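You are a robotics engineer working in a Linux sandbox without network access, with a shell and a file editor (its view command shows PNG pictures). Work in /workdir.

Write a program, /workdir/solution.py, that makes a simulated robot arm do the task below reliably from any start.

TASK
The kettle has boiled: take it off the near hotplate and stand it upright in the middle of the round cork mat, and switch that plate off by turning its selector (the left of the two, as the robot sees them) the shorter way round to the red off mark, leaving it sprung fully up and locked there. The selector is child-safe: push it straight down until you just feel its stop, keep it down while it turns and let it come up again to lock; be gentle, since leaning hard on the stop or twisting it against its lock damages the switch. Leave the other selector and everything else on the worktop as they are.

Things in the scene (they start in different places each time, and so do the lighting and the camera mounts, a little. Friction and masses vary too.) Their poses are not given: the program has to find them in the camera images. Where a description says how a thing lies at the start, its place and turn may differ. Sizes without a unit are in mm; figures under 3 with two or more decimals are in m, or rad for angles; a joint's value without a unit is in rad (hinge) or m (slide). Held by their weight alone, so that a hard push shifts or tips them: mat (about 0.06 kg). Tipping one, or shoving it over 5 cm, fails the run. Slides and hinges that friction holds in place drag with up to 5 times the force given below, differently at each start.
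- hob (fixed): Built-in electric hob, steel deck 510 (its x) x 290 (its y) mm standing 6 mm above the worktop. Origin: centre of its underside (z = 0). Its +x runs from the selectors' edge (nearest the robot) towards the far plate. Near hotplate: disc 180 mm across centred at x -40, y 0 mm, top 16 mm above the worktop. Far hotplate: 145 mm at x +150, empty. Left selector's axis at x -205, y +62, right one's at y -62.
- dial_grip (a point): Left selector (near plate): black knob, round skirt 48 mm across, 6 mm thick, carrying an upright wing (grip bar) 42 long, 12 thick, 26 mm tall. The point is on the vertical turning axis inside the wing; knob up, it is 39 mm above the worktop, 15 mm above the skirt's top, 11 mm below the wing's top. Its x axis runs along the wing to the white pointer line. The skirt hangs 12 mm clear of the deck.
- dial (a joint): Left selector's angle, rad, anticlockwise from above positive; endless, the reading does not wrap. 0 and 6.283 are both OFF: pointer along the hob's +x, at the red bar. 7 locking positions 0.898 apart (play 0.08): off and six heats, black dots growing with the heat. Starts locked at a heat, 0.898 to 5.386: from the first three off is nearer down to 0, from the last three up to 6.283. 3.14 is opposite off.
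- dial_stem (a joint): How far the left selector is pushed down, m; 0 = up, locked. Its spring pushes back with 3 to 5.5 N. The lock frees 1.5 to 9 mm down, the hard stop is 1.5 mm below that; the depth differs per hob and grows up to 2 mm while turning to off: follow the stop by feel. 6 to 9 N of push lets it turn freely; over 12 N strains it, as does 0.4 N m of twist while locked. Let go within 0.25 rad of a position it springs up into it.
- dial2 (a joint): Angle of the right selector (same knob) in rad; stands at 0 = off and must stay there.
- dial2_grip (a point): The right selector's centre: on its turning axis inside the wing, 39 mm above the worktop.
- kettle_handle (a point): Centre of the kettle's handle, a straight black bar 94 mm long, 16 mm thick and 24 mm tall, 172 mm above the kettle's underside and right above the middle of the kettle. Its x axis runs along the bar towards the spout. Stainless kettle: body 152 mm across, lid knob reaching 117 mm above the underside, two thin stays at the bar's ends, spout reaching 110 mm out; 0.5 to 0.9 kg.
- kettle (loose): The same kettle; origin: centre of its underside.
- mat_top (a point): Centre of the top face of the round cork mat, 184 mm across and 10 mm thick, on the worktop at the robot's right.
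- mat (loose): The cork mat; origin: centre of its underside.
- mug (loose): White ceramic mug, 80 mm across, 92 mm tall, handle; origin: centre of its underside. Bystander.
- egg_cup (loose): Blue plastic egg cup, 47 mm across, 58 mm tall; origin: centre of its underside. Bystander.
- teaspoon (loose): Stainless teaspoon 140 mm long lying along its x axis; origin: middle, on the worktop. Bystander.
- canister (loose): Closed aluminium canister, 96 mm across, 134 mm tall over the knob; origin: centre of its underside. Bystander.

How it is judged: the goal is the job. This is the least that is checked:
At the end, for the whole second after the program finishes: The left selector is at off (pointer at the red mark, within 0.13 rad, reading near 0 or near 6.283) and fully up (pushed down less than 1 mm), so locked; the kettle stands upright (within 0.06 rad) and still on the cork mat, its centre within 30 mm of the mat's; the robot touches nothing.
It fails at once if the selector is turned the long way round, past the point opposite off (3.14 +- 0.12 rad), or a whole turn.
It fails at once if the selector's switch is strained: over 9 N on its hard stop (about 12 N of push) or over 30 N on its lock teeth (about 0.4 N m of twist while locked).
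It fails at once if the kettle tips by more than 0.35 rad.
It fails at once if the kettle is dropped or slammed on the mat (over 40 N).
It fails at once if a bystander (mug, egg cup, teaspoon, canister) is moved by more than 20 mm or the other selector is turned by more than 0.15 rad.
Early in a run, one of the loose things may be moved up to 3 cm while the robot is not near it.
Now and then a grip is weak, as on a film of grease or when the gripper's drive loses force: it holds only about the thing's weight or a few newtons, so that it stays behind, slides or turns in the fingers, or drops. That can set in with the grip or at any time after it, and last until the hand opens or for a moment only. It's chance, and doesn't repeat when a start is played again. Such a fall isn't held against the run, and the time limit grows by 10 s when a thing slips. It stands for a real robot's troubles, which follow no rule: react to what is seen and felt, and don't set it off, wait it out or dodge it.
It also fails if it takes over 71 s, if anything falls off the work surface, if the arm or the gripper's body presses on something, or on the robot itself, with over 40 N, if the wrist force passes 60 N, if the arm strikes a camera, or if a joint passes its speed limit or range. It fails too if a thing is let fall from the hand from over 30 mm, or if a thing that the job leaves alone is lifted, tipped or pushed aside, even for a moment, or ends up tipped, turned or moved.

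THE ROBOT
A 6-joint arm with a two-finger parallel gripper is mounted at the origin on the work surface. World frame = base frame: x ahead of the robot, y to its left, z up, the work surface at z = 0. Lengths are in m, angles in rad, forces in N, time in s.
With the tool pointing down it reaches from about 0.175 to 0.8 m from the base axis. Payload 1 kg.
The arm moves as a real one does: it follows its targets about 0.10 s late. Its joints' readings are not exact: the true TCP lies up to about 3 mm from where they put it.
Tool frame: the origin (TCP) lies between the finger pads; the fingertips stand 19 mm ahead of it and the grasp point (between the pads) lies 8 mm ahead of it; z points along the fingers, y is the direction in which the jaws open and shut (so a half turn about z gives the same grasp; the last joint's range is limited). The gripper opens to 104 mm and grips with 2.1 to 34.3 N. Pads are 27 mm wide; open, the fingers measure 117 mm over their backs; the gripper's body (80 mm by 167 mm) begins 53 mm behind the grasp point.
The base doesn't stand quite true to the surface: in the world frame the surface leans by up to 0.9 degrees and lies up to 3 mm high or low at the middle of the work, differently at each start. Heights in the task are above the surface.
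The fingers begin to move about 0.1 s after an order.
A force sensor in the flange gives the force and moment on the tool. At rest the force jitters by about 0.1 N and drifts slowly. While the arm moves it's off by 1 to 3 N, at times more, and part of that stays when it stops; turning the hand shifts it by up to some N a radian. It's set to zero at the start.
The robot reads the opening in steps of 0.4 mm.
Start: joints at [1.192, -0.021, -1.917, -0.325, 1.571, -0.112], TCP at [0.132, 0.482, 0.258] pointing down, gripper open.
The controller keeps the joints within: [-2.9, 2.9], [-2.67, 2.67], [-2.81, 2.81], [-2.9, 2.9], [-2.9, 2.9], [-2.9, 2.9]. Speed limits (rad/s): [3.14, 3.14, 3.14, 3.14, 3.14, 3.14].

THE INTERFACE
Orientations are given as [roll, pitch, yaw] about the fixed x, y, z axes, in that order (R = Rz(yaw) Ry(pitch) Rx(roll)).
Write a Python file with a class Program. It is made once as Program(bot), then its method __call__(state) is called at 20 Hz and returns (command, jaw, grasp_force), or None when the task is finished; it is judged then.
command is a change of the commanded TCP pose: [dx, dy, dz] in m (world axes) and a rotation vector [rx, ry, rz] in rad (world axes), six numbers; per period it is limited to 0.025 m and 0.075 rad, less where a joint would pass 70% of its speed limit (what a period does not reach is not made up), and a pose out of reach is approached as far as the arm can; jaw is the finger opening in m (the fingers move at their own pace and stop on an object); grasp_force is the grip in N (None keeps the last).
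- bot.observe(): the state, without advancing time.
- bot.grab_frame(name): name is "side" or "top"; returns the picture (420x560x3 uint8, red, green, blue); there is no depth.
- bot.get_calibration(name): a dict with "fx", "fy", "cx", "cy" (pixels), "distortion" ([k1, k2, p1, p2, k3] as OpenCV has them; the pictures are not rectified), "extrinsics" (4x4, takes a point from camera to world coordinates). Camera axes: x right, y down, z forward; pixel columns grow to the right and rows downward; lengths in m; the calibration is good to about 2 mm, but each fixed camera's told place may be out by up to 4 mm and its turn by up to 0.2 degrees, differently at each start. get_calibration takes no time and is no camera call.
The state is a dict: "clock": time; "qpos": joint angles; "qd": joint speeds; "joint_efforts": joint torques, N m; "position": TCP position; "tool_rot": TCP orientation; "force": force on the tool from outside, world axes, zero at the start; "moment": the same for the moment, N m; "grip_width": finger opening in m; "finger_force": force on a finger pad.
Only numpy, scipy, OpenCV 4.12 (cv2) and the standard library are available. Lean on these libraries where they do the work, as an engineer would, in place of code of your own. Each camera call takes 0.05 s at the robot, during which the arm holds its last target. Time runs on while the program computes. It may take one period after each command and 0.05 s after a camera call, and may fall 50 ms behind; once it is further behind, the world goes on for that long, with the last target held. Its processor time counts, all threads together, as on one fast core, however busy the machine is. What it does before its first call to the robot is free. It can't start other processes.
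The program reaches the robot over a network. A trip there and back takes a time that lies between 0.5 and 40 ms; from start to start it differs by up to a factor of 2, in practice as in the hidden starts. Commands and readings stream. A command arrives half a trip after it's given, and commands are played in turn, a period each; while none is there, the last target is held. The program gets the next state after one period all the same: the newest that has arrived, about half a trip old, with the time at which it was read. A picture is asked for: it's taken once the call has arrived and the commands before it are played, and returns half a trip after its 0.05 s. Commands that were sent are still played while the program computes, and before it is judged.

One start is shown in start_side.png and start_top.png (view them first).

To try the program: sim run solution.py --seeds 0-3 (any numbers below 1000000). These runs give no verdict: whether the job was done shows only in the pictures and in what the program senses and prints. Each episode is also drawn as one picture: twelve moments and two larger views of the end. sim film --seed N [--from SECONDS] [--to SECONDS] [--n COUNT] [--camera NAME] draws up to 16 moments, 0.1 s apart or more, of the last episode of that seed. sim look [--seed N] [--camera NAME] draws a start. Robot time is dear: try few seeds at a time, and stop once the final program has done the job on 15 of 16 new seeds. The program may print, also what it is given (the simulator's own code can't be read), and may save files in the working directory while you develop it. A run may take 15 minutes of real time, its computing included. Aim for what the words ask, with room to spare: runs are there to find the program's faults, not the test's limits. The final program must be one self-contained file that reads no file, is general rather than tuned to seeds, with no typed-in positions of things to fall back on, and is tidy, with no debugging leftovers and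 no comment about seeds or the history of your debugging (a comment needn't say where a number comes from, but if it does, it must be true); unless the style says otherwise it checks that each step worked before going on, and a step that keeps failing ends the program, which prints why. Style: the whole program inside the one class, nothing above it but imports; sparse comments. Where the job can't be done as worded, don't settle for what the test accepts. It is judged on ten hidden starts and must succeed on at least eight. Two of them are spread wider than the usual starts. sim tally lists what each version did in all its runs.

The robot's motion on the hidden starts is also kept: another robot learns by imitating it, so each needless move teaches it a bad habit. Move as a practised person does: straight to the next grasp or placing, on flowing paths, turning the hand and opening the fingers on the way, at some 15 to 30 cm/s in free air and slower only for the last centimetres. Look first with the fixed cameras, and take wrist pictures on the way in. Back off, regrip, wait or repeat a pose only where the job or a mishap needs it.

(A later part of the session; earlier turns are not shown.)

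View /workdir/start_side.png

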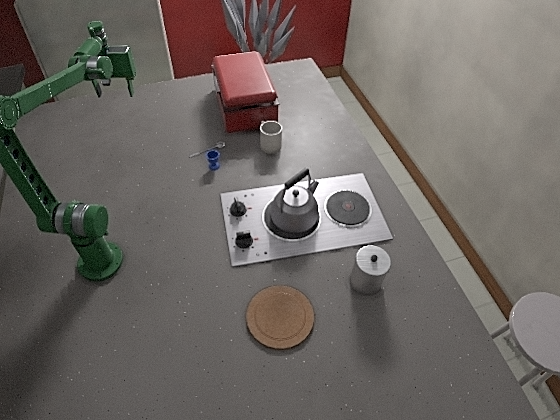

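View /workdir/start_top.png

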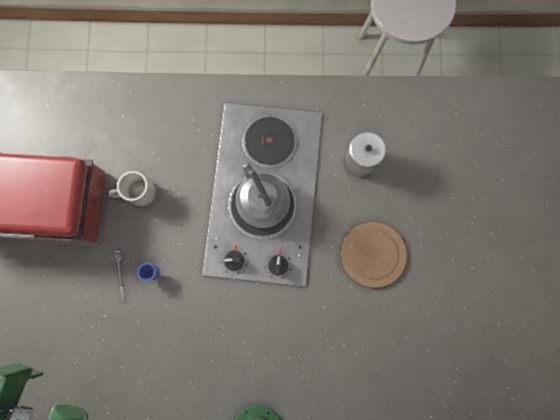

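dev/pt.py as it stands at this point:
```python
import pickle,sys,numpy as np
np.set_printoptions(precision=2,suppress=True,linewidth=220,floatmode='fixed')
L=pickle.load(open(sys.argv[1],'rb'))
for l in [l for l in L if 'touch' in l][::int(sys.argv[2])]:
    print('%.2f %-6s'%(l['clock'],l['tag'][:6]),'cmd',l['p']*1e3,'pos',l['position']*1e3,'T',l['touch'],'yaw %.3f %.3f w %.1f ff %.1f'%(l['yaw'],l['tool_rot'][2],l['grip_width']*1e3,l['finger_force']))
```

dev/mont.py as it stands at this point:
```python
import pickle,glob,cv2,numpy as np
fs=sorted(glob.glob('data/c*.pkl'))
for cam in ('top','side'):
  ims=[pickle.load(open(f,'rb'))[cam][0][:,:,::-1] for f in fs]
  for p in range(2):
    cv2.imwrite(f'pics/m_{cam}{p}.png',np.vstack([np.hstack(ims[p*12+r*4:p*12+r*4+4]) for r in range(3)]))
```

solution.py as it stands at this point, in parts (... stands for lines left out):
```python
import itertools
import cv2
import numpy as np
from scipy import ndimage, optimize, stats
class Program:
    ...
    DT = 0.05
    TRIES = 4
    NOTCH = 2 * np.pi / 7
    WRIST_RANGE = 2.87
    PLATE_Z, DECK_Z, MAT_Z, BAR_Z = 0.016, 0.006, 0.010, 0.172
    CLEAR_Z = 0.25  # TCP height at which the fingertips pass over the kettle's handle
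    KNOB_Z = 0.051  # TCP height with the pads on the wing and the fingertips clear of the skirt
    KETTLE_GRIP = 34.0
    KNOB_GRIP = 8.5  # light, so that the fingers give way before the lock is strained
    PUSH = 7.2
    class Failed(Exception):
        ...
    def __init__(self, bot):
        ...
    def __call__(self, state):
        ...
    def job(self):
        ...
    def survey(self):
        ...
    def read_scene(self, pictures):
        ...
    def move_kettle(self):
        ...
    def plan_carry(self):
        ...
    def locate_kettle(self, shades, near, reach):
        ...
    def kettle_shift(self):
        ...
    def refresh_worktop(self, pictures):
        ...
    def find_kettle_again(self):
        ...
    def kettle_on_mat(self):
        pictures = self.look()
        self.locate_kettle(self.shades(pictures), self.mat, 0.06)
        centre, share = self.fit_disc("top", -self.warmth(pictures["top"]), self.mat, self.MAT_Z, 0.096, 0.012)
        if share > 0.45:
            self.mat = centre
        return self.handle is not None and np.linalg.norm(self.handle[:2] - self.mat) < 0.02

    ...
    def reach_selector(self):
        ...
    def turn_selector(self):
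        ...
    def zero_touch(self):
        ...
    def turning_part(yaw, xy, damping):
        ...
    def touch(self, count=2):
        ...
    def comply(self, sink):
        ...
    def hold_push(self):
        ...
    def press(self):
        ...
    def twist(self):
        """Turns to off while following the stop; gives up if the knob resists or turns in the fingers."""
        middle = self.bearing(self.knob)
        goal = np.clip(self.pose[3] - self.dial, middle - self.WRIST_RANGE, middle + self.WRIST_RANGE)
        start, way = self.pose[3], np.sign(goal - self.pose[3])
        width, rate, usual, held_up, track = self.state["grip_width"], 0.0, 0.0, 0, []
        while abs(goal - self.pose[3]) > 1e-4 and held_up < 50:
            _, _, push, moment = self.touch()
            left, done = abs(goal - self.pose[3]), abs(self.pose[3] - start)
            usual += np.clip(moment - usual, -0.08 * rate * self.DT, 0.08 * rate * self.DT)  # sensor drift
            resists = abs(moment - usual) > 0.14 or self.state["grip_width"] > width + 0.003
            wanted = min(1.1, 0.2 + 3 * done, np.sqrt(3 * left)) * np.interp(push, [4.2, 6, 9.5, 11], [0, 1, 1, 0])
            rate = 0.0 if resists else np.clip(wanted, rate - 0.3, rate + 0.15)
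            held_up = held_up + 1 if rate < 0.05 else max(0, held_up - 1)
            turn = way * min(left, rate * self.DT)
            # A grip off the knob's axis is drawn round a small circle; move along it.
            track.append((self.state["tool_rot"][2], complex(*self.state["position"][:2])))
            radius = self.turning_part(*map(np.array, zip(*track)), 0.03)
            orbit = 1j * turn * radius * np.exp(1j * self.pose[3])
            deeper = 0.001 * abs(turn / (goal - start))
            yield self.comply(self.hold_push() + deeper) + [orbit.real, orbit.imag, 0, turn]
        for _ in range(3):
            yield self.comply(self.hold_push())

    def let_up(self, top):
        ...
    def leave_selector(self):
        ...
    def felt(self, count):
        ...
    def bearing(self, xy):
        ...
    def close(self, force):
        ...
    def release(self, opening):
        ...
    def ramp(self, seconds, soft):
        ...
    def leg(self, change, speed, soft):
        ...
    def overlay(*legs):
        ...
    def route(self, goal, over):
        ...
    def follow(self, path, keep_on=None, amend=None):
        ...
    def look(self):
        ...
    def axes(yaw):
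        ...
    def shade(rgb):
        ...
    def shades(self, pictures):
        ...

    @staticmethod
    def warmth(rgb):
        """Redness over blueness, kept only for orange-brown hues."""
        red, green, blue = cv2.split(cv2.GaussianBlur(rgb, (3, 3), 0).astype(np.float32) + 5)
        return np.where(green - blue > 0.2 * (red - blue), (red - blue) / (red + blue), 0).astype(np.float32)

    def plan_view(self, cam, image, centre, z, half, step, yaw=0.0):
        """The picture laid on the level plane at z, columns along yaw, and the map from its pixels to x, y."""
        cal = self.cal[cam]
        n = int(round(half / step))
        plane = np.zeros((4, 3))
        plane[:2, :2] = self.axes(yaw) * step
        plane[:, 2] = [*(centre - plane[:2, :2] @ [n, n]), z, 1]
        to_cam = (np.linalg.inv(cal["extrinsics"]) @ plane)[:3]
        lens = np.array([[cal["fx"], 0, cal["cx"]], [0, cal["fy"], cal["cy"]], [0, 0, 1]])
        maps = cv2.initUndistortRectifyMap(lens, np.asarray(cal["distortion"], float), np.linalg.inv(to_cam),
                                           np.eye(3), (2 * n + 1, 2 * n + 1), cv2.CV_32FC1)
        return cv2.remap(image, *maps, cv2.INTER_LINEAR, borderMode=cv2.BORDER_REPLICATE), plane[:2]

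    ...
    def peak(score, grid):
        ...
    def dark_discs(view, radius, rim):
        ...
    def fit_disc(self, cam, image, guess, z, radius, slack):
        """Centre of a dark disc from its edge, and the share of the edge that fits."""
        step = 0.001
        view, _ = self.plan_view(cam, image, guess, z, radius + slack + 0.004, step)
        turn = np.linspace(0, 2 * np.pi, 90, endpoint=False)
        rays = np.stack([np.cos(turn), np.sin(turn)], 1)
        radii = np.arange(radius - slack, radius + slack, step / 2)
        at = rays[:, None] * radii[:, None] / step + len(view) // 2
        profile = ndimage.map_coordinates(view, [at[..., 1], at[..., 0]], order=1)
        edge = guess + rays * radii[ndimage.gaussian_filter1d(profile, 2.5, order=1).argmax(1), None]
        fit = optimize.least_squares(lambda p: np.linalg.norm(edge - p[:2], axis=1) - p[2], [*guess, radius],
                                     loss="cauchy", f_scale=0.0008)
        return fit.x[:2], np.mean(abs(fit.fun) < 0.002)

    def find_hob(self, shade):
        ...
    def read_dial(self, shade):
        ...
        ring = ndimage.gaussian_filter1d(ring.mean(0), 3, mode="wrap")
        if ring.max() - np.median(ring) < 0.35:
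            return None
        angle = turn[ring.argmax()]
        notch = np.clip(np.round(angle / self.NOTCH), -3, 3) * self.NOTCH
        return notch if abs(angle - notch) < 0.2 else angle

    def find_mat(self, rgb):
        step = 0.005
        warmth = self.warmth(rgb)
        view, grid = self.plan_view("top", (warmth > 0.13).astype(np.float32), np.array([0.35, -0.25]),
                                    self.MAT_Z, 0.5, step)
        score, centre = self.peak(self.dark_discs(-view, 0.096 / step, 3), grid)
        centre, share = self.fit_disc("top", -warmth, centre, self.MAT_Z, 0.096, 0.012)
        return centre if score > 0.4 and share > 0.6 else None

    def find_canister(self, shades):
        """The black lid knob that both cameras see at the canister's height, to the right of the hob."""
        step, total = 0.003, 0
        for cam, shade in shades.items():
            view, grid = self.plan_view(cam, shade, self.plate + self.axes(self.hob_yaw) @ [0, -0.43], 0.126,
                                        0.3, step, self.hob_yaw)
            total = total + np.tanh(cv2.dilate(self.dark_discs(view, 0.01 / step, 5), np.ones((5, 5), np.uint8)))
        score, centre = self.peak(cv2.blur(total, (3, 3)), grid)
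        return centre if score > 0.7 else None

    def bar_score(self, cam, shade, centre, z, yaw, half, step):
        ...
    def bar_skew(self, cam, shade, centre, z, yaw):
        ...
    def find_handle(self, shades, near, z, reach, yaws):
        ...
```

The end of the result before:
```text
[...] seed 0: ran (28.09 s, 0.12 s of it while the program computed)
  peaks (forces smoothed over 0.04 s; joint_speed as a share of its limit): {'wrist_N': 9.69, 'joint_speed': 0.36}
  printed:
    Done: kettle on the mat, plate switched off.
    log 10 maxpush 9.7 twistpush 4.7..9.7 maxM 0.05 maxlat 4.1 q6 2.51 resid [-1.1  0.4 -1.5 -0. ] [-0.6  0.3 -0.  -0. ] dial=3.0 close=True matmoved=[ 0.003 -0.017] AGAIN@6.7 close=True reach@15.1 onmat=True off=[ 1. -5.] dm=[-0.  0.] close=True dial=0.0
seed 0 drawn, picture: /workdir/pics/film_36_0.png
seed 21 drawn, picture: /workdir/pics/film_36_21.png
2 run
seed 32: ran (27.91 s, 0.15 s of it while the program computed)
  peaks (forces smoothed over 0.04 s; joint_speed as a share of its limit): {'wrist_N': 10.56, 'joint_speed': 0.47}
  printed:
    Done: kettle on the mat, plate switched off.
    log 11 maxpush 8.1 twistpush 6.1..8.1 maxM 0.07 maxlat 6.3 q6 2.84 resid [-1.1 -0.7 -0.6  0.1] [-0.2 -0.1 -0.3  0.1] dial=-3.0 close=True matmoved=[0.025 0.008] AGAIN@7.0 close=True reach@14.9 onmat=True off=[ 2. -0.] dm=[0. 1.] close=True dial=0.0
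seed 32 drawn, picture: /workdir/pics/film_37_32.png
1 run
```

```bash
cd /workdir; python3 dev/pt.py logs/l10.pkl 1 | sed -n 25,75p; sim film --seed 32 --from 6 --to 15 --n 12
```

View /workdir/pics/film_36_0.png

```text
20.49 press  cmd [486.76  71.26  47.45] pos [487.67  71.08  49.01] T [0.32 0.08 3.08 0.01] yaw 2.544 2.541 w 12.1 ff 8.5
20.54 press  cmd [486.77  71.26  47.21] pos [487.65  71.10  48.71] T [ 0.34 -0.05  2.85 -0.01] yaw 2.544 2.541 w 12.1 ff 8.5
20.59 press  cmd [486.80  71.26  47.03] pos [487.65  71.09  48.40] T [ 0.82 -0.05  3.34  0.00] yaw 2.544 2.541 w 12.1 ff 8.5
20.64 press  cmd [486.86  71.26  46.80] pos [487.66  71.09  48.09] T [ 1.35  0.10  3.17 -0.01] yaw 2.544 2.541 w 12.1 ff 8.5
20.69 press  cmd [486.92  71.26  46.57] pos [487.65  71.09  47.78] T [ 1.40 -0.20  3.08 -0.00] yaw 2.544 2.540 w 12.1 ff 8.5
20.74 press  cmd [487.00  71.26  46.37] pos [487.64  71.07  47.48] T [ 1.57  0.14  3.38 -0.00] yaw 2.544 2.537 w 12.1 ff 8.5
20.79 press  cmd [487.06  71.26  46.17] pos [487.64  71.07  47.18] T [ 1.07  0.17  3.53 -0.04] yaw 2.544 2.538 w 12.1 ff 8.5
20.84 press  cmd [487.13  71.27  45.97] pos [487.62  71.08  46.88] T [ 1.51  0.17  3.85 -0.01] yaw 2.544 2.538 w 12.1 ff 8.5
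20.89 press  cmd [487.21  71.28  45.76] pos [487.63  71.05  46.60] T [ 1.70 -0.03  3.99 -0.01] yaw 2.544 2.539 w 12.1 ff 8.5
20.94 press  cmd [487.29  71.27  45.53] pos [487.64  71.07  46.34] T [ 1.71 -0.04  3.81 -0.01] yaw 2.544 2.539 w 12.1 ff 8.5
20.99 press  cmd [487.38  71.27  45.29] pos [487.62  71.08  46.03] T [ 1.83  0.04  3.58 -0.03] yaw 2.544 2.539 w 12.1 ff 8.5
21.04 press  cmd [487.48  71.28  45.11] pos [487.65  71.07  45.81] T [ 2.16  0.08  4.04 -0.02] yaw 2.544 2.540 w 12.1 ff 8.5
21.09 press  cmd [487.57  71.28  45.14] pos [487.68  71.07  45.68] T [ 1.32  0.08  5.71 -0.01] yaw 2.544 2.540 w 12.1 ff 8.5
21.14 press  cmd [487.62  71.28  45.26] pos [487.71  71.07  45.65] T [ 0.72 -0.04  7.23 -0.01] yaw 2.544 2.540 w 12.1 ff 8.5
21.19 twist  cmd [487.64  71.28  45.33] pos [487.71  71.07  45.64] T [ 0.12  0.05  7.73 -0.01] yaw 2.536 2.540 w 12.1 ff 8.5
21.24 twist  cmd [487.65  71.28  45.35] pos [487.71  71.07  45.65] T [ 0.23 -0.08  7.62 -0.00] yaw 2.525 2.537 w 12.1 ff 8.5
21.29 twist  cmd [487.66  71.27  45.39] pos [487.69  71.05  45.63] T [ 0.08 -0.16  7.74 -0.00] yaw 2.512 2.532 w 12.1 ff 8.5
21.34 twist  cmd [487.66  71.28  45.37] pos [487.67  71.01  45.61] T [-0.10  0.49  7.34 -0.01] yaw 2.497 2.523 w 12.1 ff 8.5
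21.39 twist  cmd [487.65  71.29  45.48] pos [487.66  70.98  45.60] T [-0.31 -0.03  8.06 -0.01] yaw 2.480 2.510 w 12.1 ff 8.5
21.44 twist  cmd [487.62  71.29  45.52] pos [487.63  70.92  45.58] T [-0.57 -0.18  8.00  0.00] yaw 2.461 2.495 w 12.1 ff 8.5
21.49 twist  cmd [487.58  71.29  45.58] pos [487.59  70.89  45.55] T [-1.17  0.41  8.05 -0.01] yaw 2.439 2.478 w 12.1 ff 8.5
21.54 twist  cmd [487.50  71.29  45.62] pos [487.54  70.82  45.51] T [-1.41  0.07  7.99  0.01] yaw 2.413 2.458 w 12.1 ff 8.5
21.59 twist  cmd [487.41  71.26  45.79] pos [487.49  70.74  45.46] T [-1.72 -0.18  8.85 -0.00] yaw 2.383 2.435 w 12.1 ff 8.5
21.64 twist  cmd [487.30  71.22  45.89] pos [487.42  70.65  45.40] T [-1.81 -0.30  8.86  0.01] yaw 2.349 2.408 w 12.1 ff 8.5
21.69 twist  cmd [487.15  71.18  46.05] pos [487.33  70.58  45.39] T [-2.30  0.42  9.25 -0.00] yaw 2.310 2.377 w 12.1 ff 8.5
21.74 twist  cmd [486.95  71.11  46.25] pos [487.22  70.46  45.42] T [-3.09 -0.42  9.69  0.01] yaw 2.265 2.342 w 12.1 ff 8.5
21.79 twist  cmd [486.72  71.00  46.25] pos [487.04  70.35  45.45] T [-2.16 -0.23  8.66  0.01] yaw 2.213 2.302 w 12.1 ff 8.5
21.84 twist  cmd [486.49  70.89  46.27] pos [486.84  70.23  45.47] T [-1.87 -0.21  8.23  0.00] yaw 2.158 2.256 w 12.1 ff 8.5
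21.89 twist  cmd [486.25  70.76  46.24] pos [486.63  70.09  45.46] T [-0.99 -0.83  7.71  0.01] yaw 2.103 2.205 w 12.1 ff 8.5
21.94 twist  cmd [486.02  70.59  46.13] pos [486.41  69.96  45.44] T [-0.90 -1.95  6.89  0.02] yaw 2.048 2.152 w 12.1 ff 8.5
21.99 twist  cmd [485.78  70.44  46.20] pos [486.20  69.83  45.41] T [-0.62 -0.59  7.62  0.00] yaw 1.993 2.098 w 12.1 ff 8.5
22.04 twist  cmd [485.53  70.30  46.23] pos [485.94  69.69  45.38] T [-0.90 -1.46  7.73  0.01] yaw 1.938 2.043 w 12.1 ff 8.5
22.09 twist  cmd [485.26  70.16  46.19] pos [485.68  69.57  45.35] T [-0.83 -1.14  7.42  0.01] yaw 1.883 1.988 w 12.1 ff 8.5
22.14 twist  cmd [484.98  70.03  46.11] pos [485.42  69.49  45.33] T [-0.65 -1.44  6.88  0.02] yaw 1.828 1.933 w 12.1 ff 8.5
22.19 twist  cmd [484.72  69.92  46.02] pos [485.16  69.37  45.27] T [ 0.13 -0.91  6.58  0.01] yaw 1.773 1.878 w 12.1 ff 8.5
22.24 twist  cmd [484.47  69.86  45.89] pos [484.89  69.29  45.20] T [-0.26 -0.22  6.11  0.01] yaw 1.718 1.823 w 12.1 ff 8.5
22.29 twist  cmd [484.17  69.80  45.99] pos [484.65  69.22  45.16] T [-1.21 -0.90  7.42  0.02] yaw 1.663 1.769 w 12.1 ff 8.5
22.34 twist  cmd [483.87  69.75  45.95] pos [484.34  69.19  45.11] T [-0.42 -0.73  7.23  0.01] yaw 1.608 1.714 w 12.1 ff 8.5
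22.39 twist  cmd [483.58  69.72  45.84] pos [484.05  69.15  45.07] T [-0.40 -0.45  6.57  0.02] yaw 1.553 1.659 w 12.1 ff 8.5
22.44 twist  cmd [483.29  69.71  45.70] pos [483.78  69.14  45.01] T [-0.44 -0.40  6.09  0.01] yaw 1.498 1.604 w 12.1 ff 8.5
22.49 twist  cmd [483.00  69.72  45.67] pos [483.49  69.15  44.93] T [-0.39 -0.52  6.52  0.03] yaw 1.443 1.549 w 12.1 ff 8.5
22.54 twist  cmd [482.71  69.73  45.60] pos [483.22  69.15  44.87] T [-0.66 -0.71  6.53  0.01] yaw 1.388 1.494 w 12.1 ff 8.5
22.59 twist  cmd [482.42  69.76  45.51] pos [482.94  69.18  44.82] T [-0.29 -0.57  6.41  0.02] yaw 1.333 1.439 w 12.1 ff 8.5
22.64 twist  cmd [482.12  69.81  45.56] pos [482.66  69.22  44.76] T [-0.90 -0.44  7.21  0.01] yaw 1.278 1.384 w 12.1 ff 8.5
22.69 twist  cmd [481.82  69.86  45.45] pos [482.39  69.28  44.71] T [-0.88 -0.88  6.64  0.02] yaw 1.223 1.329 w 12.1 ff 8.5
22.74 twist  cmd [481.54  69.93  45.41] pos [482.12  69.34  44.67] T [ 0.20 -0.32  6.75  0.00] yaw 1.168 1.273 w 12.1 ff 8.5
22.79 twist  cmd [481.30  70.04  45.40] pos [481.87  69.42  44.63] T [ 0.17 -0.01  7.01  0.02] yaw 1.113 1.218 w 12.1 ff 8.5
22.84 twist  cmd [481.07  70.18  45.19] pos [481.60  69.51  44.55] T [0.72 0.32 5.87 0.00] yaw 1.058 1.163 w 12.1 ff 8.5
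22.89 twist  cmd [480.88  70.33  45.13] pos [481.35  69.62  44.45] T [0.94 0.14 6.20 0.00] yaw 1.003 1.108 w 12.1 ff 8.5
22.94 twist  cmd [480.69  70.51  45.10] pos [481.14  69.73  44.38] T [0.71 0.64 6.65 0.00] yaw 0.948 1.053 w 12.1 ff 8.5
22.99 twist  cmd [480.47  70.70  45.15] pos [480.89  69.87  44.30] T [-0.32  0.41  7.35  0.01] yaw 0.893 0.998 w 12.1 ff 8.5
picture: /workdir/pics/part_0_32.png
```

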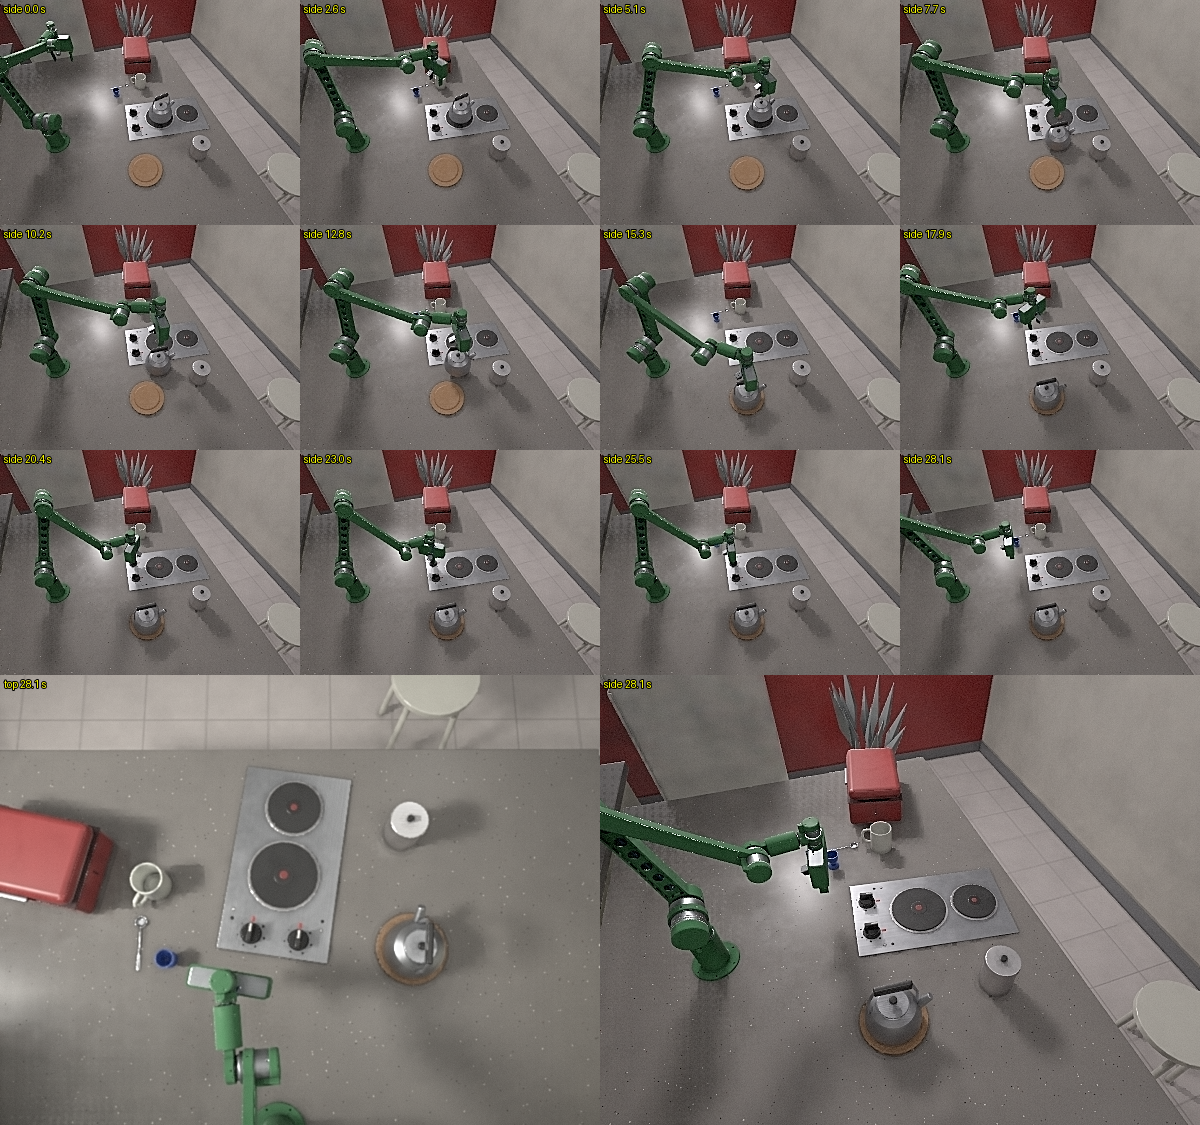

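```bash
cd /workdir; sed -i 's/zip(\*track)), 0.03)/zip(*track)), 0.012)/; s/deeper = 0.001 \*/deeper = 0.0007 */' solution.py; cat > dev/tr.py <<'E'
import pickle,glob,cv2,numpy as np,sys
sys.path.insert(0,'.')
from solution import Program
np.set_printoptions(precision=3,suppress=True,linewidth=200)
rng=np.random.default_rng(0)
def mk(cal,fr,st):
    class B:
        def get_calibration(s,c): return cal[c]
        def observe(s): return st
        def grab_frame(s,c): return fr(c)
    return Program(B())
mods={'dark':lambda i:i*0.5,'bright':lambda i:i*1.5,'haze':lambda i:i*0.7+50,'warm':lambda i:i*[1.12,1,0.85],'cool':lambda i:i*[0.88,1,1.15],'noise':lambda i:i+rng.normal(0,7,i.shape)}
worst={m:np.zeros(5) for m in mods}
for f in sorted(glob.glob('data/c*.pkl')):
    d=pickle.load(open(f,'rb')); cal={c:d[c+'_cal'] for c in('top','side')}
    r=mk(cal,lambda c:d[c][0],d['state']); r.survey()
    for m,fn in mods.items():
        p=mk(cal,lambda c:np.clip(fn(d[c][2].astype(float)),0,255).astype('u1'),d['state'])
        try: p.survey()
        except Program.Failed as e: print(f,m,e); continue
        e=np.array([abs(p.knob-r.knob).max(),abs(p.dial-r.dial),abs(p.mat-r.mat).max(),abs(p.handle-r.handle)[:2].max(),9 if p.canister is None else abs(p.canister-r.canister).max()])
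        worst[m]=np.maximum(worst[m],e)
print(worst)
for k in range(12):
    cal,F=pickle.load(open(f'logs/f{k}.pkl','rb'))
    p=mk(cal,lambda c:F[c=='side'][2],d['state']); p.survey()
    p.bot.grab_frame=lambda c:F[2][2]
    t=p.side_handle.copy(); out=[]
    for a in range(4):
        off=np.array([0.03*np.cos(a*1.57),0.03*np.sin(a*1.57),0,0.1]); p.side_handle=t-off; out.append(abs(p.kettle_shift()-off)[[0,1,3]])
    print(k,np.max(out,0))
E
python3 dev/tr.py; dev/mk.sh; sim run dev/inst.py --seeds 100-105
```

```text
data/c000.pkl warm the mat was not found in the pictures
data/c000.pkl cool the mat was not found in the pictures
data/c000.pkl noise the mat was not found in the pictures
data/c001.pkl warm the mat was not found in the pictures
data/c001.pkl cool the mat was not found in the pictures
data/c002.pkl warm the mat was not found in the pictures
data/c002.pkl cool the mat was not found in the pictures
data/c002.pkl noise the mat was not found in the pictures
data/c003.pkl warm the mat was not found in the pictures
data/c003.pkl cool the mat was not found in the pictures
data/c004.pkl warm the mat was not found in the pictures
data/c004.pkl cool the mat was not found in the pictures
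data/c005.pkl warm the mat was not found in the pictures
data/c005.pkl cool the mat was not found in the pictures
data/c006.pkl haze the mat was not found in the pictures
data/c006.pkl warm the mat was not found in the pictures
data/c006.pkl cool the mat was not found in the pictures
data/c006.pkl noise the mat was not found in the pictures
data/c007.pkl warm the mat was not found in the pictures
data/c007.pkl cool the mat was not found in the pictures
data/c008.pkl warm the mat was not found in the pictures
data/c008.pkl cool the mat was not found in the pictures
data/c009.pkl warm the mat was not found in the pictures
data/c009.pkl cool the mat was not found in the pictures
data/c010.pkl warm the mat was not found in the pictures
data/c010.pkl cool the mat was not found in the pictures
data/c011.pkl warm the mat was not found in the pictures
data/c011.pkl cool the mat was not found in the pictures
data/c011.pkl noise the mat was not found in the pictures
data/c012.pkl warm the mat was not found in the pictures
data/c012.pkl cool the mat was not found in the pictures
data/c013.pkl warm the mat was not found in the pictures
data/c013.pkl cool the mat was not found in the pictures
data/c014.pkl warm the mat was not found in the pictures
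data/c014.pkl cool the mat was not found in the pictures
data/c015.pkl warm the mat was not found in the pictures
data/c015.pkl cool the mat was not found in the pictures
data/c016.pkl warm the mat was not found in the pictures
data/c016.pkl cool the mat was not found in the pictures
data/c016.pkl noise the mat was not found in the pictures
data/c017.pkl warm the mat was not found in the pictures
data/c017.pkl cool the mat was not found in the pictures
data/c018.pkl warm the mat was not found in the pictures
data/c018.pkl cool the mat was not found in the pictures
data/c019.pkl haze the mat was not found in the pictures
data/c019.pkl warm the mat was not found in the pictures
data/c019.pkl cool the mat was not found in the pictures
data/c019.pkl noise the mat was not found in the pictures
data/c020.pkl warm the mat was not found in the pictures
data/c020.pkl cool the mat was not found in the pictures
data/c021.pkl haze the mat was not found in the pictures
data/c021.pkl warm the mat was not found in the pictures
data/c021.pkl cool the mat was not found in the pictures
data/c021.pkl noise the mat was not found in the pictures
data/c022.pkl warm the mat was not found in the pictures
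data/c022.pkl cool the mat was not found in the pictures
data/c022.pkl noise the mat was not found in the pictures
data/c023.pkl warm the mat was not found in the pictures
data/c023.pkl cool the mat was not found in the pictures
{'dark': array([0.   , 0.   , 0.001, 0.001, 0.003]), 'bright': array([0.   , 0.   , 0.   , 0.001, 0.003]), 'haze': array([0.001, 0.   , 0.002, 0.001, 9.   ]), 'warm': array([0., 0., 0., 0., 0.]), 'cool': array([0., 0., 0., 0., 0.]), 'noise': array([0.   , 0.   , 0.001, 0.001, 0.003])}
0 [0.006 0.003 0.006]
1 [0.001 0.001 0.012]
2 [0.001 0.001 0.009]
3 [0.001 0.001 0.006]
4 [0.001 0.004 0.007]
5 [0.001 0.001 0.013]
6 [0.001 0.001 0.041]
7 [0.    0.001 0.045]
8 [0.001 0.001 0.009]
9 [0.001 0.001 0.01 ]
10 [0.001 0.001 0.009]
11 [0.    0.001 0.005]
seed 100: ran (22.18 s, 0.07 s of it while the program computed)
  peaks (forces smoothed over 0.04 s; joint_speed as a share of its limit): {'wrist_N': 10.26, 'joint_speed': 0.5}
  printed:
    Done: kettle on the mat, plate switched off.
    log 13 maxpush 8.1 twistpush 5.7..8.1 maxM 0.04 maxlat 2.9 q6 2.80 resid [-0.2  0.8 -1.7 -0. ] [ 0.   0.3 -0.4 -0. ] dial=-3.0 close=True matmoved=[0.01  0.019] reach@8.6 onmat=True off=[-2. -7.] dm=[-1.  1.] close=True dial=0.0
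seed 101: ran (23.63 s, 0.12 s of it while the program computed)
  peaks (forces smoothed over 0.04 s; joint_speed as a share of its limit): {'wrist_N': 9.77, 'joint_speed': 0.5}
  printed:
    Done: kettle on the mat, plate switched off.
    log 15 maxpush 7.4 twistpush 5.3..7.4 maxM 0.20 maxlat 3.8 q6 2.65 resid [-0.8 -0.1 -0.8 -0.2] [-0.5 -0.1  0.4 -0.2] dial=-3.0 close=True matmoved=[-0.024  0.002] reach@9.1 onmat=True off=[ 2. -4.] dm=[0. 1.] close=True dial=0.0
seed 102: ran (20.41 s, 0.1 s of it while the program computed)
  peaks (forces smoothed over 0.04 s; joint_speed as a share of its limit): {'wrist_N': 8.24, 'joint_speed': 0.51}
  printed:
    Done: kettle on the mat, plate switched off.
    log 12 maxpush 8.1 twistpush 5.9..8.1 maxM 0.02 maxlat 3.6 q6 1.43 resid [-0.  -0.2 -1.3 -0. ] [-0.   0.4 -0.  -0. ] dial=-1.0 close=True matmoved=[-0.023 -0.003] reach@9.0 onmat=True off=[-2. -6.] dm=[-0.  0.] close=True dial=0.0
seed 103: ran (23.67 s, 0.07 s of it while the program computed)
  peaks (forces smoothed over 0.04 s; joint_speed as a share of its limit): {'wrist_N': 11.42, 'joint_speed': 0.46}
  printed:
    Done: kettle on the mat, plate switched off.
    log 14 maxpush 8.5 twistpush 5.9..8.5 maxM 0.10 maxlat 5.6 q6 2.49 resid [-0.6 -0.  -0.6 -0.1] [-0.4  0.1 -0.1 -0.1] dial=-3.0 close=True matmoved=[-0.013 -0.01 ] reach@9.2 onmat=True off=[-2.  3.] dm=[0. 0.] close=True dial=0.0
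seed 104: ran (22.6 s, 0.08 s of it while the program computed)
  peaks (forces smoothed over 0.04 s; joint_speed as a share of its limit): {'wrist_N': 7.85, 'joint_speed': 0.44}
  printed:
    Done: kettle on the mat, plate switched off.
    log 16 maxpush 8.2 twistpush 5.7..8.2 maxM 0.05 maxlat 4.8 q6 2.04 resid [-0.2 -0.1 -1.3 -0. ] [ 0.2 -0.1  0.1 -0. ] dial=-2.0 close=True matmoved=[-0.021 -0.014] reach@9.5 onmat=True off=[-2. -3.] dm=[-0. -0.] close=True dial=-0.0
seed 105: ran (23.71 s)
  peaks (forces smoothed over 0.04 s; joint_speed as a share of its limit): {'wrist_N': 9.63, 'joint_speed': 0.45}
  printed:
    Done: kettle on the mat, plate switched off.
    log 17 maxpush 9.5 twistpush 5.8..9.5 maxM 0.25 maxlat 4.0 q6 2.54 resid [-0.1 -0.3 -1.5 -0.2] [ 0.1 -0.1  0.  -0.2] dial=-3.0 close=True matmoved=[0.011 0.023] reach@8.6 onmat=True off=[  5. -10.] dm=[-0.  1.] close=True dial=-0.0
seed 100 drawn, picture: /workdir/pics/film_43_100.png
seed 101 drawn, picture: /workdir/pics/film_43_101.png
seed 102 drawn, picture: /workdir/pics/film_43_102.png
seed 103 drawn, picture: /workdir/pics/film_43_103.png
seed 104 drawn, picture: /workdir/pics/film_43_104.png
seed 105 drawn, picture: /workdir/pics/film_43_105.png
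6 run
```

```bash
cd /workdir; python3 - <<'E'
s=open('solution.py').read()
def rep(a,b):
    global s
    assert s.count(a)==1,(a,s.count(a))
    s=s.replace(a,b)
i=s.index('        """Redness over'); j=s.index("    def plan_view")
s=s[:i]+'''        """How orange each pixel is against the picture's overall tint."""
        level = np.log(cv2.GaussianBlur(rgb.astype(np.float32), (0, 0), 1.2) + 10)
        steps = level[..., :2] - level[..., 1:]
        steps -= np.median(steps[::4, ::4], axis=(0, 1))
        return np.minimum(steps[..., 0], steps[..., 1])

'''+s[j:]
i=s.index('    def find_mat'); j=s.index("    def find_canister")
s=s[:i]+'''    def find_mat(self, rgb):
        step = 0.005
        cold = -self.warmth(rgb)
        view, grid = self.plan_view("top", cold, np.array([0.35, -0.25]), self.MAT_Z, 0.5, step)
        score, centre = self.peak(self.dark_discs(np.minimum(view, 0), 0.094 / step, 3), grid)
        centre, share = self.fit_disc("top", cold, centre, self.MAT_Z, 0.094, 0.012)
        return centre if score > 0.05 and share > 0.5 else None

'''+s[j:]
rep("self.MAT_Z, 0.096, 0.012","self.MAT_Z, 0.094, 0.012")
rep("np.mean(abs(fit.fun) < 0.002)","np.mean(abs(fit.fun) < 0.003)")
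rep("-0.08 * rate * self.DT, 0.08 * rate * self.DT","-0.2 * rate * self.DT, 0.2 * rate * self.DT")
rep("return centre if score > 0.7 else None","return centre if score > 0.55 else None")
open('solution.py','w').write(s)
E
python3 dev/tr.py | head -20; cat > dev/tm.py <<'E'
import pickle,glob,cv2,numpy as np,sys
sys.path.insert(0,'.')
from solution import Program
np.set_printoptions(precision=3,suppress=True,linewidth=200)
d=pickle.load(open('data/c000.pkl','rb'))
for k in range(6,18):
    cal,F=pickle.load(open(f'logs/f{k}.pkl','rb'))
    class B:
        def get_calibration(s,c): return cal[c]
        def observe(s): return d['state']
        def grab_frame(s,c): return F[c=='side'][2]
    p=Program(B()); p.survey(); out=[]
    tops=[f for t,n,f in F if n=='top']
    for f in tops[1:-1]:
        m=p.find_mat(f)
        if m is not None: p.mat=m
        c,sh=p.fit_disc('top',-p.warmth(f),p.mat,0.01,0.094,0.012)
        out.append('%s %s %.2f'%(m,np.round((c-p.mat)*1e3,1),sh))
    print(k,out)
E
python3 dev/tm.py
```

```text
{'dark': array([0.   , 0.   , 0.   , 0.001, 0.003]), 'bright': array([0.   , 0.   , 0.   , 0.001, 0.003]), 'haze': array([0.001, 0.   , 0.   , 0.002, 0.003]), 'warm': array([0.   , 0.   , 0.   , 0.001, 0.003]), 'cool': array([0.   , 0.   , 0.   , 0.001, 0.003]), 'noise': array([0.   , 0.   , 0.002, 0.001, 0.003])}
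0 [0.006 0.003 0.006]
1 [0.001 0.001 0.012]
2 [0.001 0.001 0.009]
3 [0.001 0.001 0.006]
4 [0.001 0.004 0.007]
5 [0.001 0.001 0.013]
6 [0.001 0.001 0.041]
7 [0.    0.001 0.045]
8 [0.001 0.001 0.009]
9 [0.001 0.001 0.01 ]
10 [0.001 0.001 0.009]
11 [0.    0.001 0.005]
6 ['[ 0.426 -0.469] [0.1 0. ] 1.00', '[ 0.426 -0.469] [-0.   0.1] 1.00', 'None [0.6 0.9] 0.77']
7 ['[ 0.369 -0.253] [-0.1  0.1] 1.00', '[ 0.369 -0.252] [-0. -0.] 1.00', '[ 0.369 -0.253] [-0.1 -0. ] 1.00', '[ 0.369 -0.253] [0. 0.] 0.99', 'None [ 0.4 -0.1] 0.99']
8 ['[ 0.506 -0.441] [-0. -0.] 1.00', 'None [-0.3  0.5] 0.93']
9 ['[ 0.506 -0.441] [ 0.1 -0. ] 1.00', '[ 0.506 -0.441] [ 0.  -0.1] 1.00', '[ 0.506 -0.441] [-0.1  0. ] 1.00', 'None [0.3 0. ] 0.96']
10 ['[ 0.446 -0.343] [-0.1 -0.1] 1.00', '[ 0.447 -0.342] [0.1 0.1] 1.00', '[ 0.447 -0.342] [-0.1 -0. ] 0.91', 'None [-0.8  0.4] 0.94']
11 ['[ 0.478 -0.298] [0.  0.1] 1.00', '[ 0.478 -0.298] [-0.  0.] 0.73', '[ 0.467 -0.313] [6.  6.2] 0.56', 'None [7.3 8.9] 0.89']
12 ['[ 0.459 -0.337] [ 0.1 -0.1] 1.00', 'None [-0.2 -0.8] 0.96']
13 ['[ 0.559 -0.372] [0.1 0. ] 1.00', 'None [-0.7  0.9] 0.80']
14 ['[ 0.493 -0.417] [-0.1 -0. ] 1.00', 'None [0.6 0.1] 0.99']
15 ['[ 0.546 -0.408] [0. 0.] 1.00', 'None [ 0.1 -0.1] 0.80']
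16 ['[ 0.367 -0.47 ] [ 0.1 -0.1] 1.00', 'None [ 0.2 -2. ] 0.78']
17 ['[ 0.575 -0.414] [-0.  -0.1] 1.00', 'None [-0.1  0.1] 0.81']
```

```bash
cd /workdir; sed -i 's/0.094, 0.012)/0.094, 0.03)/; s/score > 0.05 and share > 0.5/score > 0.05 and share > 0.7/; s/if share > 0.45:/if share > 0.6:/' solution.py; sed -i 's/0.094,0.012/0.094,0.03/' dev/tm.py; python3 dev/tm.py; python3 dev/tr.py | head -3; cat solution.py | sed -n 1,400p
```

```text
6 ['[ 0.426 -0.469] [0.1 0. ] 1.00', '[ 0.426 -0.469] [-0.   0.1] 1.00', 'None [0.6 0.9] 0.76']
7 ['[ 0.369 -0.253] [-0.1  0.1] 1.00', '[ 0.369 -0.252] [-0. -0.] 1.00', '[ 0.369 -0.253] [-0.1 -0. ] 1.00', '[ 0.369 -0.253] [0. 0.] 0.99', 'None [ 0.4 -0.1] 0.99']
8 ['[ 0.506 -0.441] [-0. -0.] 1.00', 'None [-0.4  0.5] 0.92']
9 ['[ 0.506 -0.441] [ 0.1 -0. ] 1.00', '[ 0.506 -0.441] [ 0.  -0.1] 1.00', '[ 0.506 -0.441] [-0.1  0. ] 1.00', 'None [0.3 0. ] 0.94']
10 ['[ 0.446 -0.343] [-0.1 -0.1] 1.00', '[ 0.447 -0.342] [0.1 0.1] 1.00', '[ 0.447 -0.343] [-0.1 -0. ] 0.88', 'None [-0.9  0.5] 0.94']
11 ['[ 0.478 -0.298] [0.  0.1] 1.00', '[ 0.478 -0.298] [ 0.  -0.2] 0.71', 'None [-0.3 -1.2] 0.44', 'None [0.6 0.5] 0.97']
12 ['[ 0.459 -0.337] [ 0.1 -0.1] 1.00', 'None [-0.2 -0.8] 0.96']
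13 ['[ 0.559 -0.372] [0.1 0. ] 1.00', 'None [-0.7  0.9] 0.80']
14 ['[ 0.493 -0.417] [-0.1 -0. ] 1.00', 'None [0.6 0.1] 0.99']
15 ['[ 0.546 -0.408] [0. 0.] 1.00', 'None [-0.3  0.5] 0.76']
16 ['[ 0.367 -0.47 ] [ 0.1 -0.1] 1.00', 'None [ 0.2 -1.8] 0.77']
17 ['[ 0.575 -0.414] [-0.  -0.1] 1.00', 'None [-0.1  0.2] 0.81']
data/c000.pkl noise the mat was not found in the pictures
data/c002.pkl noise the mat was not found in the pictures
data/c005.pkl noise the mat was not found in the pictures
import itertools

import cv2
import numpy as np
from scipy import ndimage, optimize, stats


class Program:
    """Moves the kettle to the cork mat, then pushes the left selector down and turns it to off."""

    DT = 0.05
    TRIES = 4
    NOTCH = 2 * np.pi / 7
    WRIST_RANGE = 2.87
    PLATE_Z, DECK_Z, MAT_Z, BAR_Z = 0.016, 0.006, 0.010, 0.172
    CLEAR_Z = 0.25  # TCP height at which the fingertips pass over the kettle's handle
    KNOB_Z = 0.051  # TCP height with the pads on the wing and the fingertips clear of the skirt
    KETTLE_GRIP = 34.0
    KNOB_GRIP = 8.5  # light, so that the fingers give way before the lock is strained
    PUSH = 7.2

    class Failed(Exception):
        pass

    def __init__(self, bot):
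        cv2.setNumThreads(1)
        self.bot = bot
        self.cal = {cam: bot.get_calibration(cam) for cam in ("top", "side")}
        self.state = bot.observe()
        self.pose = np.array([*self.state["position"], self.state["tool_rot"][2]])  # target: x, y, z, yaw
        x, y, _ = self.state["position"]
        self.arm_offset = np.hypot(x, y) * np.sin(np.arctan2(y, x) - self.state["qpos"][0])
        self.jaw, self.grip = 0.104, 10.0
        self.history = []
        self.free_air = []
        self.steps = self.job()

    def __call__(self, state):
        self.state = state
        self.history.append(np.r_[state["force"], state["moment"][2]])
        if state["finger_force"] < 0.5 and state["grip_width"] > 0.03:
            self.free_air.append((state["tool_rot"][2], complex(*state["force"][:2])))
        try:
            pose = np.array(next(self.steps), float)
        except StopIteration:
            print("Done: kettle on the mat, plate switched off.")
            return None
        except self.Failed as why:
            print("Stopped:", why)
            return None
        dx, dy, dz, turn = pose - self.pose
        self.pose = pose
        return [dx, dy, dz, 0.0, 0.0, turn], self.jaw, self.grip

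    # ---- the job ----

    def job(self):
        self.survey()
        for _ in range(self.TRIES):
            if (yield from self.move_kettle()):
                yield from self.reach_selector()
                if self.kettle_on_mat():
                    break
            else:
                self.handle = None
            if self.handle is None:
                yield from self.find_kettle_again()
        else:
            raise self.Failed("the kettle could not be stood in the middle of the mat")
        for attempt in range(self.TRIES):
            if attempt:
                yield from self.reach_selector()
            yield from self.turn_selector()
            yield from self.leave_selector()
            if self.dial == 0:
                return
        raise self.Failed("the selector could not be turned to off")

    def survey(self):
        for _ in range(self.TRIES):
            pictures = self.look()
            missing = self.read_scene(pictures)
            if not missing:
                return
        raise self.Failed(f"the {missing} was not found in the pictures")

    def read_scene(self, pictures):
        """Locates everything the job needs; returns the name of what is missing, if anything."""
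        shades = self.shades(pictures)
        hob = self.find_hob(shades["top"])
        if hob is None:
            return "hob"
        self.knob, self.other_knob, self.hob_yaw = hob
        self.plate = self.knob + self.axes(self.hob_yaw) @ [0.165, -0.062]
        self.dial = self.read_dial(shades["top"])
        self.mat = self.find_mat(pictures["top"])
        self.canister = self.find_canister(shades)
        self.locate_kettle(shades, self.plate, 0.07)
        needed = {"selector's pointer": self.dial, "mat": self.mat, "kettle": self.handle}
        return next((name for name, value in needed.items() if value is None), None)

    # ---- the kettle ----

    def move_kettle(self):
        """True if the kettle was let go over the middle of the mat."""
        self.jaw = 0.075
        x, y, z, yaw = self.handle
        yaw += np.pi * np.round((self.bearing([x, y]) - yaw) / np.pi)
        yield from self.follow(self.route([x, y, z + 0.003, yaw], self.CLEAR_Z), amend=self.kettle_shift)
        grasp = self.pose.copy()
        empty = self.felt(6)[2]
        load = lambda count: empty - self.felt(count)[2] if self.state["grip_width"] > 0.008 else 0.0
        for _ in range(2):
            held = yield from self.close(5.0)
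            if not held:
                break
            self.grip = 15.0
            yield self.pose
            self.grip = self.KETTLE_GRIP
            yield self.pose
            self.refresh_worktop(self.look())
            lift, across = self.plan_carry()
            yield from self.follow(self.pose + lift)
            held = load(2) > 3.5 and self.state["finger_force"] > 0.6 * self.KETTLE_GRIP
            if held:
                yield from self.follow(self.pose + across, keep_on=lambda: load(3) > 2.5)
            while load(2) > 2.0 and self.pose[2] > grasp[2] - 0.035:
                yield self.pose - [0, 0, 0.02 * self.DT, 0]
            yield from self.release(0.06)
            if held:
                break
            yield from self.follow(self.pose + self.leg(grasp - self.pose, 0.1, 8))
        self.left_at = self.pose[:2].copy()
        return held and np.linalg.norm(self.left_at - self.mat) < 0.015

    def plan_carry(self):
        """The lowest, straightest carry that keeps the kettle off the selectors and the canister."""
        start, base = self.pose[:2], self.handle[2] - self.BAR_Z
        way = self.mat - start
        side = np.array([-way[1], way[0]])
        s = np.linspace(0, 1, 30)[:, None]
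        options = []
        for bow, turn in itertools.product(np.linspace(-0.24, 0.24, 13), np.linspace(-1.5, 1.5, 13)):
            yaw = self.pose[3] + turn * s
            if abs(self.bearing(self.mat) - yaw[-1, 0]) > self.WRIST_RANGE - 0.2:
                continue
            path = start + way * s + side * bow * 4 * s * (1 - s)
            gap = lambda points, thing: np.linalg.norm(points - thing, axis=1).min()
            height, squeeze = self.PLATE_Z + 0.036, 0.0
            if min(gap(path, self.knob), gap(path, self.other_knob)) < 0.076 + 0.024 + 0.022:
                height = 0.07
            if self.canister is not None:
                spout = 0.10 * np.hstack([np.cos(yaw), np.sin(yaw)])
                room = min(gap(path, self.canister) - 0.076,
                           *(gap(path + end, self.canister) - 0.015 for end in (spout, -spout))) - 0.048
                squeeze = max(0.0, 0.035 - room)
            options.append((100 * squeeze + 40 * height + abs(bow) + 0.15 * abs(turn), bow, turn, height))
        _, bow, turn, height = min(options)
        s = self.ramp(max(np.linalg.norm(way) / 0.24, abs(turn) / 1.0), 16)[:, None]
        across = np.hstack([way * s + side * bow * 4 * s * (1 - s), 0 * s, turn * s])
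        lift = self.leg([0, 0, height - base, 0], 0.15, 9)
        lower = self.leg([0, 0, self.MAT_Z + 0.014 - height, 0], 0.1, 10)
        return lift, self.overlay((0, across), (max(0, len(across) + 3 - len(lower)), lower))

    def locate_kettle(self, shades, near, reach):
        level = lambda xy: self.BAR_Z + (self.PLATE_Z if np.linalg.norm(xy - self.plate) < 0.09 else self.DECK_Z)
        yaws = np.arange(-np.pi / 2, np.pi / 2, 0.1)
        found = (self.find_handle(shades, near, level(near), reach, yaws)
                 or self.find_handle({"top": shades["top"]}, near, level(near), reach, yaws))
        self.handle, self.side_handle = found.get("top"), found.get("side")
        if found:
            self.handle[2] = level(self.handle[:2])

    def kettle_shift(self):
        """How far the kettle has moved since it was located; the hand is by now in the top camera's way."""
        if self.side_handle is not None:
            xy, (z, yaw) = self.side_handle[:2], self.side_handle[2:]
            shades = {"side": self.shade(self.bot.grab_frame("side"))}
            found = self.find_handle(shades, xy, z, 0.045, yaw + np.linspace(-0.4, 0.4, 9))
            if found and np.linalg.norm(found["side"][:2] - xy) > 0.007:
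                return found["side"] - self.side_handle
        return np.zeros(4)

    def refresh_worktop(self, pictures):
        mat, canister = self.find_mat(pictures["top"]), self.find_canister(self.shades(pictures))
        if mat is not None:
            self.mat = mat
        if canister is not None and (self.canister is None or np.linalg.norm(canister - self.canister) < 0.05):
            self.canister = canister

    def find_kettle_again(self):
        """Steps aside so that both cameras see where the kettle was left."""
        yield from self.release(0.075)
        aside = 0.9 * self.axes(0.45) @ self.left_at
        yield from self.follow(self.route([*aside, self.CLEAR_Z + 0.02, self.bearing(aside)], self.CLEAR_Z))
        for reach in (0.1, 0.2):
            pictures = self.look()
            self.locate_kettle(self.shades(pictures), self.left_at, reach)
            if self.handle is not None:
                self.refresh_worktop(pictures)
                return
        raise self.Failed("the kettle is no longer seen standing upright")

    def kettle_on_mat(self):
        pictures = self.look()
        self.locate_kettle(self.shades(pictures), self.mat, 0.06)
        centre, share = self.fit_disc("top", -self.warmth(pictures["top"]), self.mat, self.MAT_Z, 0.094, 0.03)
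        if share > 0.6:
            self.mat = centre
        return self.handle is not None and np.linalg.norm(self.handle[:2] - self.mat) < 0.02

    # ---- the selector ----

    def reach_selector(self):
        """Straddles the wing, with the hand turned so that the wrist has room for the whole turn."""
        middle = self.bearing(self.knob)
        overrun = lambda yaw: max(0.0, abs(yaw - middle) - self.WRIST_RANGE)
        yaw = min((self.hob_yaw + self.dial + k * np.pi for k in range(-2, 3)),
                  key=lambda y: (overrun(y), overrun(y - self.dial), abs(y - self.pose[3])))
        beside_kettle = np.linalg.norm(self.pose[:2] - self.mat) < 0.1
        path = self.route([*self.knob, self.KNOB_Z, yaw], self.CLEAR_Z if beside_kettle else 0.0)
        yield from self.follow(path[:-20])
        self.jaw = 0.045
        yield from self.follow(path[-20:])

    def turn_selector(self):
        yield from self.follow([self.pose] * 4)
        self.zero_touch()
        if (yield from self.close(3.0)):
            self.grip = self.KNOB_GRIP
            drawn = self.state["position"][:2] - self.pose[:2]
            yield from self.follow(self.pose + self.leg([*drawn, 0, 0], 0.05, 3))
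            top = self.state["position"][2]
            if (yield from self.press()):
                yield from self.twist()
            yield from self.let_up(top)
        yield from self.release(0.04)

    def zero_touch(self):
        """Zeroes the sensor and fits the part of its offset that turns with the hand."""
        yaw, force = map(np.array, zip(*self.free_air))
        self.turning_offset = self.turning_part(yaw, force, 0.1)
        self.zero, self.zero_yaw = self.felt(5), self.state["tool_rot"][2]

    @staticmethod
    def turning_part(yaw, xy, damping):
        """Fits xy = constant + part * exp(i yaw), with points of the plane as complex numbers."""
        turn = np.exp(1j * yaw) - np.exp(1j * yaw).mean()
        return np.vdot(turn, xy) / (np.vdot(turn, turn).real + damping)

    def touch(self, count=2):
        """Contact force (x, y, z) and twist on the hand."""
        drift = self.turning_offset * (np.exp(1j * self.state["tool_rot"][2]) - np.exp(1j * self.zero_yaw))
        return self.felt(count) - self.zero - [drift.real, drift.imag, 0, 0]

    def comply(self, sink):
        """The next target: down by sink, and giving way to sideways force."""
        give = np.clip(0.00005 * self.touch()[:2], -0.0005, 0.0005)
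        return self.pose + [*give, -sink, 0]

    def hold_push(self):
        rising = self.history[-1][2] - self.history[-2][2]
        return np.clip(0.00007 * (self.PUSH - self.touch(1)[2]), -0.0005, 0.00022) - 0.00008 * np.clip(rising, -1.5, 4)

    def press(self):
        """Pushes down until the force stands clearly above the spring's: that is the stop."""
        for _ in range(160):
            if self.touch(3)[2] > self.PUSH - 0.8:
                return True
            if self.pose[2] < self.KNOB_Z - 0.035:
                break
            yield self.comply(self.hold_push())
        return False

    def twist(self):
        """Turns to off while following the stop; gives up if the knob resists or turns in the fingers."""
        middle = self.bearing(self.knob)
        goal = np.clip(self.pose[3] - self.dial, middle - self.WRIST_RANGE, middle + self.WRIST_RANGE)
        start, way = self.pose[3], np.sign(goal - self.pose[3])
        width, rate, usual, held_up, track = self.state["grip_width"], 0.0, 0.0, 0, []
        while abs(goal - self.pose[3]) > 1e-4 and held_up < 50:
            _, _, push, moment = self.touch()
            left, done = abs(goal - self.pose[3]), abs(self.pose[3] - start)
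            usual += np.clip(moment - usual, -0.2 * rate * self.DT, 0.2 * rate * self.DT)  # sensor drift
            resists = abs(moment - usual) > 0.14 or self.state["grip_width"] > width + 0.003
            wanted = min(1.1, 0.2 + 3 * done, np.sqrt(3 * left)) * np.interp(push, [4.2, 6, 9.5, 11], [0, 1, 1, 0])
            rate = 0.0 if resists else np.clip(wanted, rate - 0.3, rate + 0.15)
            held_up = held_up + 1 if rate < 0.05 else max(0, held_up - 1)
            turn = way * min(left, rate * self.DT)
            # A grip off the knob's axis is drawn round a small circle; move along it.
            track.append((self.state["tool_rot"][2], complex(*self.state["position"][:2])))
            radius = self.turning_part(*map(np.array, zip(*track)), 0.012)
            orbit = 1j * turn * radius * np.exp(1j * self.pose[3])
            deeper = 0.0007 * abs(turn / (goal - start))
            yield self.comply(self.hold_push() + deeper) + [orbit.real, orbit.imag, 0, turn]
        for _ in range(3):
            yield self.comply(self.hold_push())

    def let_up(self, top):
        """Rises with the knob, holding it lightly so that it can seat itself in the lock."""
        self.grip = 4.0
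        while self.state["position"][2] < top - 0.0025 and self.pose[2] < top + 0.005 and self.touch(1)[2] > 0.5:
            yield self.comply(-0.0006)

    def leave_selector(self):
        """Withdraws out of the top camera's way and reads the pointer."""
        away = self.knob + self.axes(self.bearing(self.knob)) @ [-0.13, 0.02]
        yield from self.follow(self.route([*away, 0.13, self.pose[3]], 0.13))
        for _ in range(self.TRIES):
            self.dial = self.read_dial(self.shade(self.bot.grab_frame("top")))
            if self.dial is not None:
                return
        raise self.Failed("the selector's pointer cannot be seen")

    # ---- motion and touch ----

    def felt(self, count):
        return np.mean(self.history[-count:], axis=0)

    def bearing(self, xy):
        """The hand's yaw at xy with the last joint in the middle of its range."""
        return np.arctan2(xy[1], xy[0]) - np.arcsin(self.arm_offset / np.linalg.norm(xy))

    def close(self, force):
        """True if the fingers come to rest on something as thick as the handle or the wing."""
        self.jaw, self.grip = 0.0, force
        yield from self.follow([self.pose] * 2)
        self.pose[:3] = self.state["position"]  # at rest and still free, the arm shows its true target
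        for _ in range(25):
            before = self.state["grip_width"]
            yield self.pose
            if before < 0.024 and before - self.state["grip_width"] < 0.0006:
                break
        return 0.008 < self.state["grip_width"] < 0.024

    def release(self, opening):
        self.jaw = opening
        for _ in range(15):
            if self.state["grip_width"] > 0.028:
                return
            yield self.pose
        raise self.Failed("the gripper does not open")

    def ramp(self, seconds, soft):
        """Progress from 0 to 1, tick by tick: steady for that long, eased in and out over soft ticks."""
        speed = np.convolve(np.ones(max(1, int(np.ceil(seconds / self.DT)))), np.hanning(soft + 2)[1:-1])
        return np.cumsum(speed) / speed.sum()

    def leg(self, change, speed, soft):
        seconds = max(np.linalg.norm(change[:3]) / speed, abs(change[3]) / 1.15)
        return np.outer(self.ramp(seconds, soft), change)

    @staticmethod
    def overlay(*legs):
        """Adds up legs that start at different ticks into one flowing path."""
        end = max(start + len(leg) for start, leg in legs)
        return sum(np.pad(np.vstack([np.zeros(4), leg]), ((start, end - start - len(leg)), (0, 0)), "edge")[1:]
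                   for start, leg in legs)

    def route(self, goal, over):
        """Up to the height over, across and down to the goal, with the corners rounded."""
        dx, dy, _, turn = goal - self.pose
        top = max(over, self.pose[2], goal[2])
        rise = self.leg([0, 0, top - self.pose[2], 0], 0.2, 12)
        across = self.leg([dx, dy, 0, turn], 0.28, 14)
        fall = self.leg([0, 0, goal[2] - top, 0], 0.2, 14)
        start = max(9, len(rise) - 10) if top - self.pose[2] > 0.005 else 0
        legs = [(0, rise), (start, across)]
        if top - goal[2] > 1e-4:
            legs.append((max(start, start + len(across) + 9 - len(fall)), fall))
        return self.pose + self.overlay(*legs)

    def follow(self, path, keep_on=None, amend=None):
        """Plays a path; keep_on may cut it short, and amend may shift its end shortly before it."""
        path = np.array(path)
        last_look = max(0, len(path) - 24)
        for tick in range(len(path)):
            if keep_on and not keep_on():
                return
            if amend and tick == last_look:
                path[tick:] += self.overlay((0, np.outer(self.ramp(0.15, 12), amend())), (0, 0 * path[tick:]))
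            yield path[tick]

    # ---- vision ----

    def look(self):
        return {cam: self.bot.grab_frame(cam) for cam in self.cal}

    @staticmethod
    def axes(yaw):
        c, s = np.cos(yaw), np.sin(yaw)
        return np.array([[c, -s], [s, c]])

    @staticmethod
    def shade(rgb):
        return np.log(cv2.cvtColor(rgb, cv2.COLOR_RGB2GRAY).astype(np.float32) + 10)

    def shades(self, pictures):
        return {cam: self.shade(rgb) for cam, rgb in pictures.items()}
```

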